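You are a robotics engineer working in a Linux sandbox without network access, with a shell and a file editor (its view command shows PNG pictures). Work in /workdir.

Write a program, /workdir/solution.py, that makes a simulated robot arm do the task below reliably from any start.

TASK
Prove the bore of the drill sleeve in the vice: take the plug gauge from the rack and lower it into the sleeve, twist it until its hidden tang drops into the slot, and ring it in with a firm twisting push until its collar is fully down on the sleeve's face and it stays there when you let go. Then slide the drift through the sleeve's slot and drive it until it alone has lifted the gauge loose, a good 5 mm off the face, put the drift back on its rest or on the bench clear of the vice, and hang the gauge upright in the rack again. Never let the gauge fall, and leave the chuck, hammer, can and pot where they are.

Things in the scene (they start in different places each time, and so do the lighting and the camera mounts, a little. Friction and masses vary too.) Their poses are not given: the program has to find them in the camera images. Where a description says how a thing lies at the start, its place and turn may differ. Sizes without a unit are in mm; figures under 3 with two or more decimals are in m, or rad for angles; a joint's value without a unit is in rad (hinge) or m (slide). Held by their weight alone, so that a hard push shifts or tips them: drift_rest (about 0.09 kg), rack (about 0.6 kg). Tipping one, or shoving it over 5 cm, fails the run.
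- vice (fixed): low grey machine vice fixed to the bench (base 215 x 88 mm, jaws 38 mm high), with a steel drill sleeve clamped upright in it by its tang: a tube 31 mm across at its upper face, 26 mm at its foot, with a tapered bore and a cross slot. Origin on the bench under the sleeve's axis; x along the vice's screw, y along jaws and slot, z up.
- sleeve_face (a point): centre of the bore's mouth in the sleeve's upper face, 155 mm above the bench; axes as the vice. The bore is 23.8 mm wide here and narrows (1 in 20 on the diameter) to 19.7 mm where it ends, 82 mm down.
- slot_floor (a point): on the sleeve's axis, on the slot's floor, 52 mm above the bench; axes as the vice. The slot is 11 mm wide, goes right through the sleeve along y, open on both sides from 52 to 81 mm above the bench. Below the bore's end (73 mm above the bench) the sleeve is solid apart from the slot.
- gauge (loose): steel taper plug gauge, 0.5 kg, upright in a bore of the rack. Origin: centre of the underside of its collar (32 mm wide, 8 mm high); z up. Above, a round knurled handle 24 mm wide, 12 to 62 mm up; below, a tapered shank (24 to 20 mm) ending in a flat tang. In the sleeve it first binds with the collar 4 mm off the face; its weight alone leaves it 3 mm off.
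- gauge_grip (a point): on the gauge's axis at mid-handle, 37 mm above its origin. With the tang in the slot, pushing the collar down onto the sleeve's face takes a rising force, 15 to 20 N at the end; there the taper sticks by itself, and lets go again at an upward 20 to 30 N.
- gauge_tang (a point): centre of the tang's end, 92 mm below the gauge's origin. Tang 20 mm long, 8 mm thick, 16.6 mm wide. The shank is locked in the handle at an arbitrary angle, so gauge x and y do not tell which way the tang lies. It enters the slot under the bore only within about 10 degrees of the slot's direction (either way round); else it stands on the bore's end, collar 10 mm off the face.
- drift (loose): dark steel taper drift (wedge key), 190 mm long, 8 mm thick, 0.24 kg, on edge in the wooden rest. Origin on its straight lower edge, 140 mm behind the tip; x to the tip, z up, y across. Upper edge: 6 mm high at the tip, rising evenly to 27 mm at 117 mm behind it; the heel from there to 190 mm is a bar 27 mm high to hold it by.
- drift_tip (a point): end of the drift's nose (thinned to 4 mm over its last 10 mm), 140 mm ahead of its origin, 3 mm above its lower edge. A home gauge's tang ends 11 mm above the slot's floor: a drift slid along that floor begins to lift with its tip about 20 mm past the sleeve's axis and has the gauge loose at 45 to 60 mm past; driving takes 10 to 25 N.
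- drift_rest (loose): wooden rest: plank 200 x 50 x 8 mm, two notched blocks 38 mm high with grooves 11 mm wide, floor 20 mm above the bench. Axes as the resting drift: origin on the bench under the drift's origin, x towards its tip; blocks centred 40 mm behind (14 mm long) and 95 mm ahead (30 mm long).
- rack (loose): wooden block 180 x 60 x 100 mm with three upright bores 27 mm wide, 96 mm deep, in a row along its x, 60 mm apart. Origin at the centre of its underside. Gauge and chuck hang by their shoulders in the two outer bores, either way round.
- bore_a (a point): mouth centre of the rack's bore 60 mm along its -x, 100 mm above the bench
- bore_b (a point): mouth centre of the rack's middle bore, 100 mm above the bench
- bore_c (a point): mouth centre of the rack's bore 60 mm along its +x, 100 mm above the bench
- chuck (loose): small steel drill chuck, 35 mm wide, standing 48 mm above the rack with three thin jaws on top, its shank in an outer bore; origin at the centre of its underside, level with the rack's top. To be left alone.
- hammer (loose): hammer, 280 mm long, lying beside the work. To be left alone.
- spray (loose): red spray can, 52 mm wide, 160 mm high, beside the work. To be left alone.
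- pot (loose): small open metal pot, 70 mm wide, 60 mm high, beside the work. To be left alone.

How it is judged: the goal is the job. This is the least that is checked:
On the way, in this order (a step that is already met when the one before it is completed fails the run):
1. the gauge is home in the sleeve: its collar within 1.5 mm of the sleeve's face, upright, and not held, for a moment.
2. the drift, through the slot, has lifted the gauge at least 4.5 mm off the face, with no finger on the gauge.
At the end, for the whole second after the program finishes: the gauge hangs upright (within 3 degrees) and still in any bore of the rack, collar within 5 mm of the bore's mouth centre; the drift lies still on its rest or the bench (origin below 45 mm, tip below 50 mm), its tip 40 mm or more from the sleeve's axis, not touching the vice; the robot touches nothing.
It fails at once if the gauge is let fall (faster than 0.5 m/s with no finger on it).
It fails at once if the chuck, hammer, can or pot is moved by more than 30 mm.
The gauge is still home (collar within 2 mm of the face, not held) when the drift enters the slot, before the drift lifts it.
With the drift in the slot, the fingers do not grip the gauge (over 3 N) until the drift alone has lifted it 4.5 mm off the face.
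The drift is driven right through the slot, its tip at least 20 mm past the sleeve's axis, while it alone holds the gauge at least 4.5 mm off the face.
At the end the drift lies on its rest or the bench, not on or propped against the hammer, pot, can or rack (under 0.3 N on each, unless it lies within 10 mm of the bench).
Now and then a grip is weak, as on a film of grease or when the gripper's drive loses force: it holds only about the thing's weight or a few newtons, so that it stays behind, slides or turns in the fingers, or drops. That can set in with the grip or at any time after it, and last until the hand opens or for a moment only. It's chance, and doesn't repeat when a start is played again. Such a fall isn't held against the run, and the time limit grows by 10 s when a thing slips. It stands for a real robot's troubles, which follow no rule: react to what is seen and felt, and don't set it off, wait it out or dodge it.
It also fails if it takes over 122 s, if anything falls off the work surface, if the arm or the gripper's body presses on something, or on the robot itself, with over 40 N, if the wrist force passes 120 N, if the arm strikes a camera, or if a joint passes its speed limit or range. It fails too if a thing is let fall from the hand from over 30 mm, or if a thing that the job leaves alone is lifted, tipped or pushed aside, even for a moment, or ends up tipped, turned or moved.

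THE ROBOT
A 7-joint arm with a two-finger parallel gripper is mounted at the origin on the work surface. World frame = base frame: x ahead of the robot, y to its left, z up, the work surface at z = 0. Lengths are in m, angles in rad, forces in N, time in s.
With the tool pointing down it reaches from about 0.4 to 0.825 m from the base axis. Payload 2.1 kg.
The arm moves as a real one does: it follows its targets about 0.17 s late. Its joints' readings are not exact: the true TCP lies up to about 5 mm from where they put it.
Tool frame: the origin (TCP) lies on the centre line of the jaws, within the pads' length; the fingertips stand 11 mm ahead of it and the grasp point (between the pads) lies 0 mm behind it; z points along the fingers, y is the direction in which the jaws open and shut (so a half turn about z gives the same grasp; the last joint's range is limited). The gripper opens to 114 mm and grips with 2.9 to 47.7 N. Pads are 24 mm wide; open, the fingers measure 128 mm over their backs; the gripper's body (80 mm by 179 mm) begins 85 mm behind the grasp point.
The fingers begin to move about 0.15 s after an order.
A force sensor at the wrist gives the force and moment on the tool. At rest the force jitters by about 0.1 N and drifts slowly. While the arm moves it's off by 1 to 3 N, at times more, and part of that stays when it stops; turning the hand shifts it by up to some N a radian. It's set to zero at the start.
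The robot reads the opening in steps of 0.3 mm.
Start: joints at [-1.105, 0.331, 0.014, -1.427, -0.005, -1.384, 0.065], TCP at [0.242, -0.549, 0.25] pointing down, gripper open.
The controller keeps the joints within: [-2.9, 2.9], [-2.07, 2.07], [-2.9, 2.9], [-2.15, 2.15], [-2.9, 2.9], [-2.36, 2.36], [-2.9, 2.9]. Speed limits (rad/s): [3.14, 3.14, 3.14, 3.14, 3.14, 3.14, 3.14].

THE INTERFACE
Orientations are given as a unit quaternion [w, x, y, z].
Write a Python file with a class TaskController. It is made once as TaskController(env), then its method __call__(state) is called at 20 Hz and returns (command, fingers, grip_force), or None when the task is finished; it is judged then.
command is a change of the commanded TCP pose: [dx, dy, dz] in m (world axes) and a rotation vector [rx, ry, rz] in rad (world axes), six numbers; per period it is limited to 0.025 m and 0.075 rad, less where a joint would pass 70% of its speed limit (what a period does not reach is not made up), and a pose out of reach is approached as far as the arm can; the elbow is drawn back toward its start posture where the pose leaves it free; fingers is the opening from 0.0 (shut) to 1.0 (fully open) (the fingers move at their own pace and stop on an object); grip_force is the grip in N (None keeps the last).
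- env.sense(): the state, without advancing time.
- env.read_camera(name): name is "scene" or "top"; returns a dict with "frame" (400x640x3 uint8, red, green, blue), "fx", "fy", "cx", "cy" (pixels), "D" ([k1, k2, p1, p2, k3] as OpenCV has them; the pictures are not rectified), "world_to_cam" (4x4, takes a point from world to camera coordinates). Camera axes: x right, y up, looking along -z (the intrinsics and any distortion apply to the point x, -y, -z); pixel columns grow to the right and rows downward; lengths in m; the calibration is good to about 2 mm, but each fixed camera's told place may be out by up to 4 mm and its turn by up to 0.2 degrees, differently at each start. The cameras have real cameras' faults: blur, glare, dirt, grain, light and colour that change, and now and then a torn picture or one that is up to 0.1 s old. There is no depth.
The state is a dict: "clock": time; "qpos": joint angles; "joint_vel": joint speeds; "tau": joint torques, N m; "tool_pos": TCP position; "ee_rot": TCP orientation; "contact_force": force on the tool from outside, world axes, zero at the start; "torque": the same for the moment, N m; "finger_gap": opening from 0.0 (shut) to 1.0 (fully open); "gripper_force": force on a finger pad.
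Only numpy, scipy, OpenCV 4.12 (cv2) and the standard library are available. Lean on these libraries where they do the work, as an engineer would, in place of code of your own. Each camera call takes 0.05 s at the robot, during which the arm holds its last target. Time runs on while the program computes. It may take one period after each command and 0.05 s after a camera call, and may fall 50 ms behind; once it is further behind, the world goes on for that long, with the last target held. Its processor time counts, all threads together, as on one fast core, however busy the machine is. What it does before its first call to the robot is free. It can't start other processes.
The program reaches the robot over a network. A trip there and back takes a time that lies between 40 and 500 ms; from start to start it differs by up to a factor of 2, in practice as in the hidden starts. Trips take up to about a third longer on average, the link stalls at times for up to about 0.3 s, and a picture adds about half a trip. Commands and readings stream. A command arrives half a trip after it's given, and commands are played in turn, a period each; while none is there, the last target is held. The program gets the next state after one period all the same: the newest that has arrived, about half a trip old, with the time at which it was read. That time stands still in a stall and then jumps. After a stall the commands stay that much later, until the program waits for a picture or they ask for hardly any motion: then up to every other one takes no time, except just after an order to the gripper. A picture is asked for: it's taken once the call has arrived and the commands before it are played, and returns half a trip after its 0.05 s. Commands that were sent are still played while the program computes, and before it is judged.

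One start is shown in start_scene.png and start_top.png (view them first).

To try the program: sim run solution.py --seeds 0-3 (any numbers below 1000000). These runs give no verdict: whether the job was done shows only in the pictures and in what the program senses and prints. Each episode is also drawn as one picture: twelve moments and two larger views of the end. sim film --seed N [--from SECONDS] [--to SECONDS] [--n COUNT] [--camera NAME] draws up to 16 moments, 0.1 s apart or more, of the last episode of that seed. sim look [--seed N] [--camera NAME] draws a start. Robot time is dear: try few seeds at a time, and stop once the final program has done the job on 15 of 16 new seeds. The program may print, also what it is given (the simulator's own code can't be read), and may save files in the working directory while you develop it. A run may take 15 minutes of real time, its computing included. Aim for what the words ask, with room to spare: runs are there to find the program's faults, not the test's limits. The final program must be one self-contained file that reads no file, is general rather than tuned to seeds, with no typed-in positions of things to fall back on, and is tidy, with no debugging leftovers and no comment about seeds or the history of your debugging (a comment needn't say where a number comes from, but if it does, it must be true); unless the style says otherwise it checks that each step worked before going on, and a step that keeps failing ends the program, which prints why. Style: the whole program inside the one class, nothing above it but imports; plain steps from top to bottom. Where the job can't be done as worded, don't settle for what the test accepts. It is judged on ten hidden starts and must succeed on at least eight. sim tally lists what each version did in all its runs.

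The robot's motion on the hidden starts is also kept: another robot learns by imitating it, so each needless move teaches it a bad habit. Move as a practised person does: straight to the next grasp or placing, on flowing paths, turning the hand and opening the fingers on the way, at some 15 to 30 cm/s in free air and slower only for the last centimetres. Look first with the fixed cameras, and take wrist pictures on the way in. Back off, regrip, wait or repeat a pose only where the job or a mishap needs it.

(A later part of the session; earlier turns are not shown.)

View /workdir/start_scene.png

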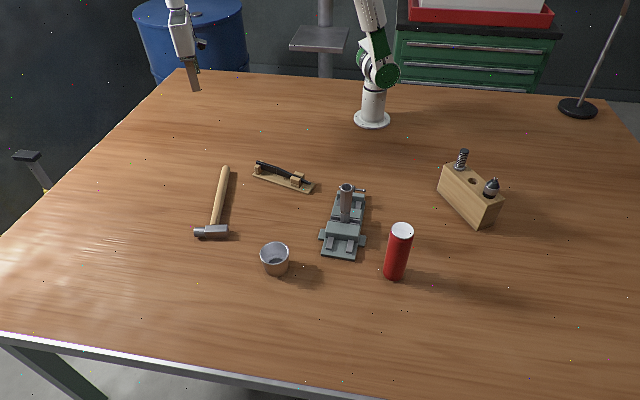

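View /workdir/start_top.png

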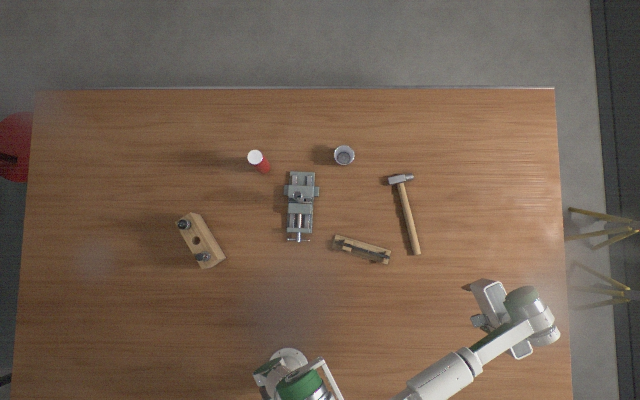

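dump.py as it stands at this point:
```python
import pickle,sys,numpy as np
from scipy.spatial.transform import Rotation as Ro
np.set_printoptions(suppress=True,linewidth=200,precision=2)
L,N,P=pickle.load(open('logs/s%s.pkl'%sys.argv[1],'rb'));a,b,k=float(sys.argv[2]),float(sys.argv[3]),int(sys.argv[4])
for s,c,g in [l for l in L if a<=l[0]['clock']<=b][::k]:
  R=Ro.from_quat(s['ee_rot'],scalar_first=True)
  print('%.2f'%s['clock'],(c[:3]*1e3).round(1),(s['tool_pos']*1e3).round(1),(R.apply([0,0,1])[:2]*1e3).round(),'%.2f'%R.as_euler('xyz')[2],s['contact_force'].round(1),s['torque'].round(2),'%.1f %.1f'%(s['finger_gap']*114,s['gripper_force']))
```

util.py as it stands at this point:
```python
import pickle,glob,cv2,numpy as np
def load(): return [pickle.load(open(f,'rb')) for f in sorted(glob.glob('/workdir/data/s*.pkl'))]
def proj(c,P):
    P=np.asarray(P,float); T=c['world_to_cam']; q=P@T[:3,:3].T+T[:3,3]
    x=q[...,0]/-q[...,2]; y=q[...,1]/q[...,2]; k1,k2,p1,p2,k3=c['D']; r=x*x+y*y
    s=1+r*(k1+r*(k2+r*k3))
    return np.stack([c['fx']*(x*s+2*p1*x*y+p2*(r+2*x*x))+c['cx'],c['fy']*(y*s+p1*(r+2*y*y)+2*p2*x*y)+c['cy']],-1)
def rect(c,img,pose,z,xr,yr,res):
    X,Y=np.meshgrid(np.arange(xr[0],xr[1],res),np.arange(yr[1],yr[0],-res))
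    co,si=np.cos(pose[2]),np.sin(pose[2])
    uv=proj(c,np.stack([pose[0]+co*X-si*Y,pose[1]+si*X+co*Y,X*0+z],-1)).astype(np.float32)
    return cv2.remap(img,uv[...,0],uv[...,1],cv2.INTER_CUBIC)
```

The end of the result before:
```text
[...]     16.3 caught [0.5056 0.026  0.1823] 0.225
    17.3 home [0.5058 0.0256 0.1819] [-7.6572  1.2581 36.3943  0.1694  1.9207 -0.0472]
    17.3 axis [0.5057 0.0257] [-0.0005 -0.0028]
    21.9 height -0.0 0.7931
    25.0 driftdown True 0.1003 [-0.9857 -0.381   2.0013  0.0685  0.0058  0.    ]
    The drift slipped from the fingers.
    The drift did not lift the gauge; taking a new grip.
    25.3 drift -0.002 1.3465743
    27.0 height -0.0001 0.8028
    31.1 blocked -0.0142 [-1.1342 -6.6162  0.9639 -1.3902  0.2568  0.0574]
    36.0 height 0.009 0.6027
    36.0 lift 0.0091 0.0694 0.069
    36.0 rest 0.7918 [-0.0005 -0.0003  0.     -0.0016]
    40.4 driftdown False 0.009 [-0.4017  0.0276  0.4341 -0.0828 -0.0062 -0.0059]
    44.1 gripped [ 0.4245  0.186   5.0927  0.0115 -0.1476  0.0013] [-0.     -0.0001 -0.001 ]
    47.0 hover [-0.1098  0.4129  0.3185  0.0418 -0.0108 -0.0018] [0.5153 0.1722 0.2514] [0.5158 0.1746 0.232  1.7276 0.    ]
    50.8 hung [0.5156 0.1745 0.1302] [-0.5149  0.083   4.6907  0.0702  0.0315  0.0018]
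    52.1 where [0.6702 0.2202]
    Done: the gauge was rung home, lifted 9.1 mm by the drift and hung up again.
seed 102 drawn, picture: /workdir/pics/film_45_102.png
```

```bash
cd /workdir; python3 dump.py 9 22.8 24.8 2; echo; python3 dump.py C 22 25.2 3; echo;  python3 dump.py C 27.4 32 3; python3 - <<'E'
from util import *
R=[]
for s,ks in (('C',(1,2,3,5)),(9,(1,2,3,5))):
  L,N,P=pickle.load(open('logs/s%s.pkl'%s,'rb')); sv=[a for i,a in N if a[0]=='survey'][0]; v,rest=sv[1][1],sv[2][1]
  sc=[p[2] for p in P if p[1]=='scene']
  def crop(k,X,w,h,z):
    u,vv=proj(sc[k],X).astype(int); return cv2.resize(sc[k]['frame'][vv-h:vv+h,u-w:u+w,::-1],None,fx=z,fy=z,interpolation=cv2.INTER_CUBIC)
  R.append(np.hstack([crop(k,rest[:3]+[0,.045,.05],48,50,4) for k in ks]+[crop(4,v[:3]+[0,-.03,.12],48,50,4)]))
cv2.imwrite('/tmp/b.png',np.vstack(R))
E
```

View /tmp/b.png

```text
23.12 [ 601.1 -288.3   37. ] [ 600.8 -288.2   36.6] [-39. 145.] 1.83 [-2.9  0.7 -0.2] [-0.06 -0.03 -0.06] 24.6 0.0
23.23 [ 601.1 -288.3   37. ] [ 600.8 -288.2   36.5] [-39. 145.] 1.83 [-3.   0.9 -0.2] [-0.05 -0.03 -0.07] 11.3 0.0
23.32 [ 601.1 -288.3   37.1] [ 600.7 -288.3   36.5] [-39. 145.] 1.83 [-2.8  1.   0.1] [-0.06 -0.03 -0.06] 7.9 45.0
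23.42 [ 601.1 -288.3   37.7] [ 600.7 -288.3   36.4] [-39. 145.] 1.83 [-2.8  1.   0.1] [-0.06 -0.04 -0.05] 7.9 45.0
23.52 [ 601.1 -288.3   39.2] [ 600.7 -288.2   36.4] [-38. 145.] 1.83 [-2.   0.7  1. ] [-0.04 -0.14 -0.07] 7.9 10.0
23.62 [ 601.1 -288.3   40.4] [ 600.4 -287.9   36. ] [-39. 145.] 1.83 [-2.1  0.5  0.6] [-0.06 -0.16 -0.07] 7.9 9.7
23.72 [ 601.1 -288.3   40.4] [ 600.3 -287.9   35.9] [-39. 145.] 1.83 [-2.4  0.6  0.4] [-0.06 -0.1  -0.07] 7.9 9.7
23.82 [ 601.1 -288.3   40.4] [ 600.2 -287.8   36. ] [-40. 145.] 1.83 [-2.5  0.6 -1.1] [-0.09 -0.11 -0.07] 7.9 9.7
23.93 [ 601.1 -288.3   40.4] [ 600.2 -287.6   36.8] [-41. 146.] 1.83 [-2.7  0.9 -0.9] [-0.08 -0.04 -0.06] 7.9 9.7
24.02 [ 601.1 -288.3   40.4] [ 600.2 -287.6   37.5] [-41. 146.] 1.83 [-2.8  0.7 -0.9] [-0.06  0.   -0.06] 7.9 9.7
24.12 [ 601.1 -288.3   40.4] [ 600.3 -287.8   38.1] [-41. 146.] 1.83 [-3.1  0.7 -1.4] [-0.06  0.01 -0.05] 7.9 9.7
24.23 [ 601.1 -288.3   39.2] [ 600.6 -287.9   38.5] [-40. 146.] 1.83 [-2.9  0.9 -2.1] [-0.09 -0.01 -0.05] 7.9 45.0
24.32 [ 601.1 -288.3   36.7] [ 600.8 -287.7   38.6] [-40. 146.] 1.83 [-2.6  0.8 -2.6] [-0.11 -0.06 -0.05] 7.9 45.0
24.43 [ 601.1 -288.3   35.1] [ 601.5 -287.    39. ] [-39. 147.] 1.83 [-2.4  0.8 -2.7] [-0.14 -0.04 -0.05] 7.9 45.0
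24.52 [ 601.1 -288.3   35. ] [ 601.7 -286.4   39.2] [-39. 146.] 1.83 [-2.9  0.5 -2.6] [-0.13 -0.02 -0.03] 7.9 45.0
24.62 [ 601.1 -288.3   35. ] [ 601.7 -286.4   39.3] [-39. 146.] 1.83 [-2.9  0.7 -2.5] [-0.11 -0.03 -0.05] 7.9 45.0
24.73 [ 601.1 -288.3   35. ] [ 602.1 -287.1   38.9] [-37. 144.] 1.83 [-2.7  0.9 -2.1] [-0.12 -0.   -0.04] 7.9 45.0

22.33 [ 498.  -215.2   37. ] [ 498.  -215.5   36.8] [-58. 476.] 1.69 [ 0.6 -0.1  0. ] [-0.23 -0.04 -0.01] 25.6 0.0
22.48 [ 498.  -215.2   37. ] [ 497.7 -215.5   36.6] [-59. 476.] 1.69 [0.5 0.4 0.1] [-0.19 -0.01 -0.  ] 7.9 45.0
22.64 [ 498.  -215.2   38.8] [ 497.7 -215.5   36.6] [-59. 476.] 1.69 [0.5 0.1 0.6] [-0.22 -0.   -0.  ] 7.9 45.0
22.79 [ 498.  -215.2   45.8] [ 497.7 -215.5   36.6] [-59. 476.] 1.69 [0.3 0.  0.6] [-0.2   0.05  0.03] 7.9 6.0
22.94 [ 498.  -215.2   57. ] [ 497.7 -215.5   36.4] [-59. 476.] 1.69 [0.2 0.  0.4] [-0.22  0.04  0.03] 7.9 5.9
23.09 [ 498.  -215.2   69. ] [ 497.6 -215.2   36.6] [-59. 477.] 1.69 [ 1.  -0.1 -1.3] [-0.35 -0.14 -0.04] 7.9 5.9
23.24 [ 498.  -215.2   81. ] [ 496.1 -213.3   43.1] [-64. 480.] 1.69 [ 0.5  0.2 -1.3] [-0.27 -0.09 -0.03] 7.9 5.9
23.39 [ 498.  -215.2   93. ] [ 496.6 -213.2   55. ] [-63. 478.] 1.69 [ 0.3 -0.2 -0.8] [-0.27  0.04  0.04] 7.9 5.9
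23.54 [ 498.  -215.2  105. ] [ 497.9 -214.3   68.2] [-60. 477.] 1.69 [ 1.  -0.9 -0.2] [-0.24 -0.04 -0.01] 1.7 0.0
23.69 [ 498.  -215.2  117. ] [ 497.9 -215.    80.5] [-59. 476.] 1.69 [ 0.4  0.2 -0.8] [-0.24 -0.03  0.  ] 0.3 0.0
23.83 [ 498.  -215.2  128.2] [ 497.8 -215.3   91.9] [-58. 476.] 1.69 [ 0.1 -0.4 -0.8] [-0.23 -0.04 -0.  ] 0.3 0.0
23.99 [ 498.  -215.2  135.2] [ 497.9 -215.4  104.6] [-58. 476.] 1.69 [ 0.4 -0.7 -0.3] [-0.23 -0.04  0.01] 0.3 0.0
24.14 [ 498.  -215.2  137. ] [ 497.8 -215.4  116.5] [-58. 476.] 1.69 [ 0.3  0.1 -0.6] [-0.24 -0.03  0.  ] 0.3 0.0
24.29 [ 498.  -215.2  137. ] [ 497.9 -215.4  127.3] [-58. 476.] 1.69 [0.8 0.4 0.1] [-0.22 -0.03 -0.01] 0.3 0.0
24.44 [ 498.  -215.2  137. ] [ 497.9 -215.4  133.9] [-58. 476.] 1.69 [ 0.6  0.2 -0.1] [-0.22 -0.04 -0.01] 0.3 0.0
24.59 [ 498.  -215.2  137. ] [ 497.8 -215.3  136. ] [-58. 476.] 1.69 [ 0.4 -0.2 -0.1] [-0.23 -0.03 -0.  ] 0.3 0.0
24.74 [ 498.  -215.2  137. ] [ 498.6 -217.6  137.2] [-54. 467.] 1.69 [ 1.4 -0.1 -0.2] [-0.22 -0.08 -0.03] 0.3 0.0
24.89 [ 498.  -215.2  137. ] [ 496.4 -221.3  136.7] [-47. 410.] 1.68 [ 0.1 -0.3 -0.6] [-0.22 -0.03  0.01] 0.3 0.0
25.04 [ 498.  -215.2  137. ] [ 497.5 -218.8  137.3] [-36. 300.] 1.68 [-0.5 -0.3 -0.6] [-0.15 -0.01  0.01] 0.3 0.0
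25.19 [ 498.  -215.2  137. ] [ 501.4 -210.5  138.6] [-21. 208.] 1.70 [ 0.2 -0.2 -0.6] [-0.12  0.03  0.01] 0.3 0.0

27.48 [ 498.3 -217.2   37. ] [ 498.2 -217.4   36.8] [-18. 148.] 1.69 [ 0.4  0.1 -0.1] [-0.05  0.   -0.01] 24.6 0.0
27.62 [ 498.3 -217.2   37. ] [ 497.9 -217.3   36.7] [-19. 149.] 1.69 [ 0.1  0.3 -0.2] [-0.04  0.07  0.01] 7.9 45.0
27.77 [ 498.3 -217.2   37.7] [ 497.9 -217.4   36.7] [-18. 149.] 1.69 [-0.   0.1  0.5] [-0.    0.06  0.03] 7.9 45.0
27.93 [ 498.3 -217.2   40.4] [ 497.9 -217.4   36.7] [-18. 148.] 1.69 [0.1 0.  1.3] [-0.01  0.06  0.04] 7.9 45.0
28.07 [ 498.3 -217.2   46.4] [ 497.9 -217.4   36.7] [-18. 148.] 1.69 [0.1 0.1 1.7] [0.01 0.04 0.06] 7.9 45.0
28.23 [ 498.3 -217.2   57.2] [ 497.8 -217.3   36.7] [-18. 148.] 1.69 [ 0.4 -0.5  0.6] [-0.07 -0.09  0.02] 7.9 45.0
28.38 [ 498.2 -216.8   74.5] [ 495.8 -216.4   37. ] [-24. 151.] 1.69 [ 0.7 -0.3 -3. ] [-0.18 -0.07 -0.01] 7.9 45.0
28.52 [ 496.7 -210.4   91.8] [ 495.6 -216.1   43.1] [-25. 152.] 1.69 [ 0.2 -0.3 -2.7] [-0.12 -0.03 -0.01] 7.9 45.0
28.68 [ 491.9 -189.9   98.9] [ 497.1 -216.6   56.1] [-21. 150.] 1.69 [-0.  -0.2 -2.1] [-0.13 -0.03 -0.  ] 7.9 45.0
28.82 [ 485.9 -162.4   96.8] [ 497.5 -216.5   73.8] [-18. 149.] 1.69 [ 0.2 -0.2 -3. ] [-0.14 -0.04 -0.  ] 7.9 45.0
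28.98 [ 483.  -143.4   89.9] [ 496.1 -213.4   91.1] [-13. 140.] 1.66 [ 0.9 -2.4 -2.2] [-0.31  0.    0.02] 7.9 45.0
29.12 [ 483.3 -133.5   80.3] [ 493.4 -194.1   99.3] [ -0. 142.] 1.59 [ 1.4 -0.3 -2.3] [-0.16 -0.01  0.  ] 7.9 45.0
29.27 [ 484.3 -125.9   73.5] [ 489.  -164.2   98.4] [ 15. 147.] 1.50 [-0.2  0.3 -2.6] [-0.08  0.03 -0.03] 7.9 45.0
29.43 [ 485.3 -119.    71.6] [ 486.3 -144.8   91.8] [ 22. 147.] 1.45 [-0.3  0.4 -3. ] [-0.08  0.05 -0.  ] 7.9 45.0
29.57 [ 485.9 -114.9   71.5] [ 485.5 -134.9   83.9] [ 26. 146.] 1.43 [ 0.1 -0.1 -2.6] [-0.11  0.04  0.  ] 7.9 45.0
29.73 [ 486.  -113.9   71.5] [ 484.9 -127.6   76.3] [ 25. 146.] 1.43 [ 0.1 -0.3 -2.6] [-0.13  0.04 -0.01] 7.9 45.0
29.88 [ 486.2 -113.    71.5] [ 485.3 -120.6   72.7] [ 23. 147.] 1.43 [ 1.1 -0.3 -2.7] [-0.13  0.03 -0.02] 7.9 45.0
30.02 [ 486.7 -109.    71.5] [ 485.8 -115.9   71.6] [ 22. 148.] 1.43 [ 0.6 -0.4 -2.5] [-0.11  0.01 -0.01] 7.9 45.0
30.18 [ 487.3 -104.9   71.5] [ 486.  -114.    71.2] [ 21. 148.] 1.43 [ 0.5 -0.2 -2.4] [-0.13  0.01 -0.  ] 7.9 45.0
30.32 [ 487.9 -100.7   71.5] [ 486.3 -112.3   71. ] [ 21. 148.] 1.43 [ 0.4 -0.3 -2.6] [-0.14  0.01 -0.  ] 7.9 45.0
30.47 [488.5 -96.5  71.5] [ 486.3 -110.    70.4] [ 20. 149.] 1.43 [ 0.1 -0.4 -2.5] [-0.13  0.01  0.  ] 7.9 45.0
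30.62 [489.1 -92.4  71.5] [ 486.7 -105.3   69.7] [ 19. 149.] 1.43 [ 0.3 -0.4 -2.5] [-0.13  0.02  0.  ] 7.9 45.0
30.77 [489.6 -88.2  71.5] [ 487.3 -100.8   69.8] [ 19. 149.] 1.43 [ 0.4 -0.3 -2.6] [-0.15  0.02  0.  ] 7.9 45.0
30.93 [490.2 -84.1  71.5] [ 487.4 -100.6   70.5] [ 19. 142.] 1.43 [ 0.3 -1.9 -2.9] [-0.51  0.03  0.01] 7.9 45.0
31.07 [490.8 -79.7  70.8] [ 487.3 -100.3   71.1] [ 20. 138.] 1.43 [-1.2 -7.4 -1.9] [-1.62  0.32  0.06] 7.9 45.0
31.23 [490.2 -84.2  70.9] [ 487.1 -100.    71.5] [ 21. 134.] 1.43 [ -1.8 -10.7  -0.6] [-2.19  0.47  0.13] 7.9 45.0
31.37 [489.  -93.1  71.1] [487.1 -99.8  71.7] [ 21. 130.] 1.43 [ -2.7 -14.    0.6] [-2.68  0.65  0.19] 7.9 45.0
31.52 [ 487.7 -102.    71.3] [487.  -99.7  71.8] [ 22. 127.] 1.43 [ -3.1 -15.1   1.8] [-2.88  0.79  0.25] 7.9 45.0
31.68 [ 486.5 -110.7   71.4] [486.9 -99.8  71.8] [ 23. 130.] 1.43 [ -2.1 -11.3  -0.4] [-2.29  0.53  0.13] 7.9 45.0
31.82 [ 486.  -114.1   71.5] [ 485.6 -100.    71.3] [ 22. 139.] 1.42 [-0.4 -4.6 -3.4] [-1.32  0.15 -0.09] 7.9 45.0
31.98 [ 486.  -114.1   73. ] [ 485.8 -100.5   71.2] [ 20. 148.] 1.43 [ 0.  -0.7 -2.4] [-0.28  0.05 -0.02] 7.9 45.0
```

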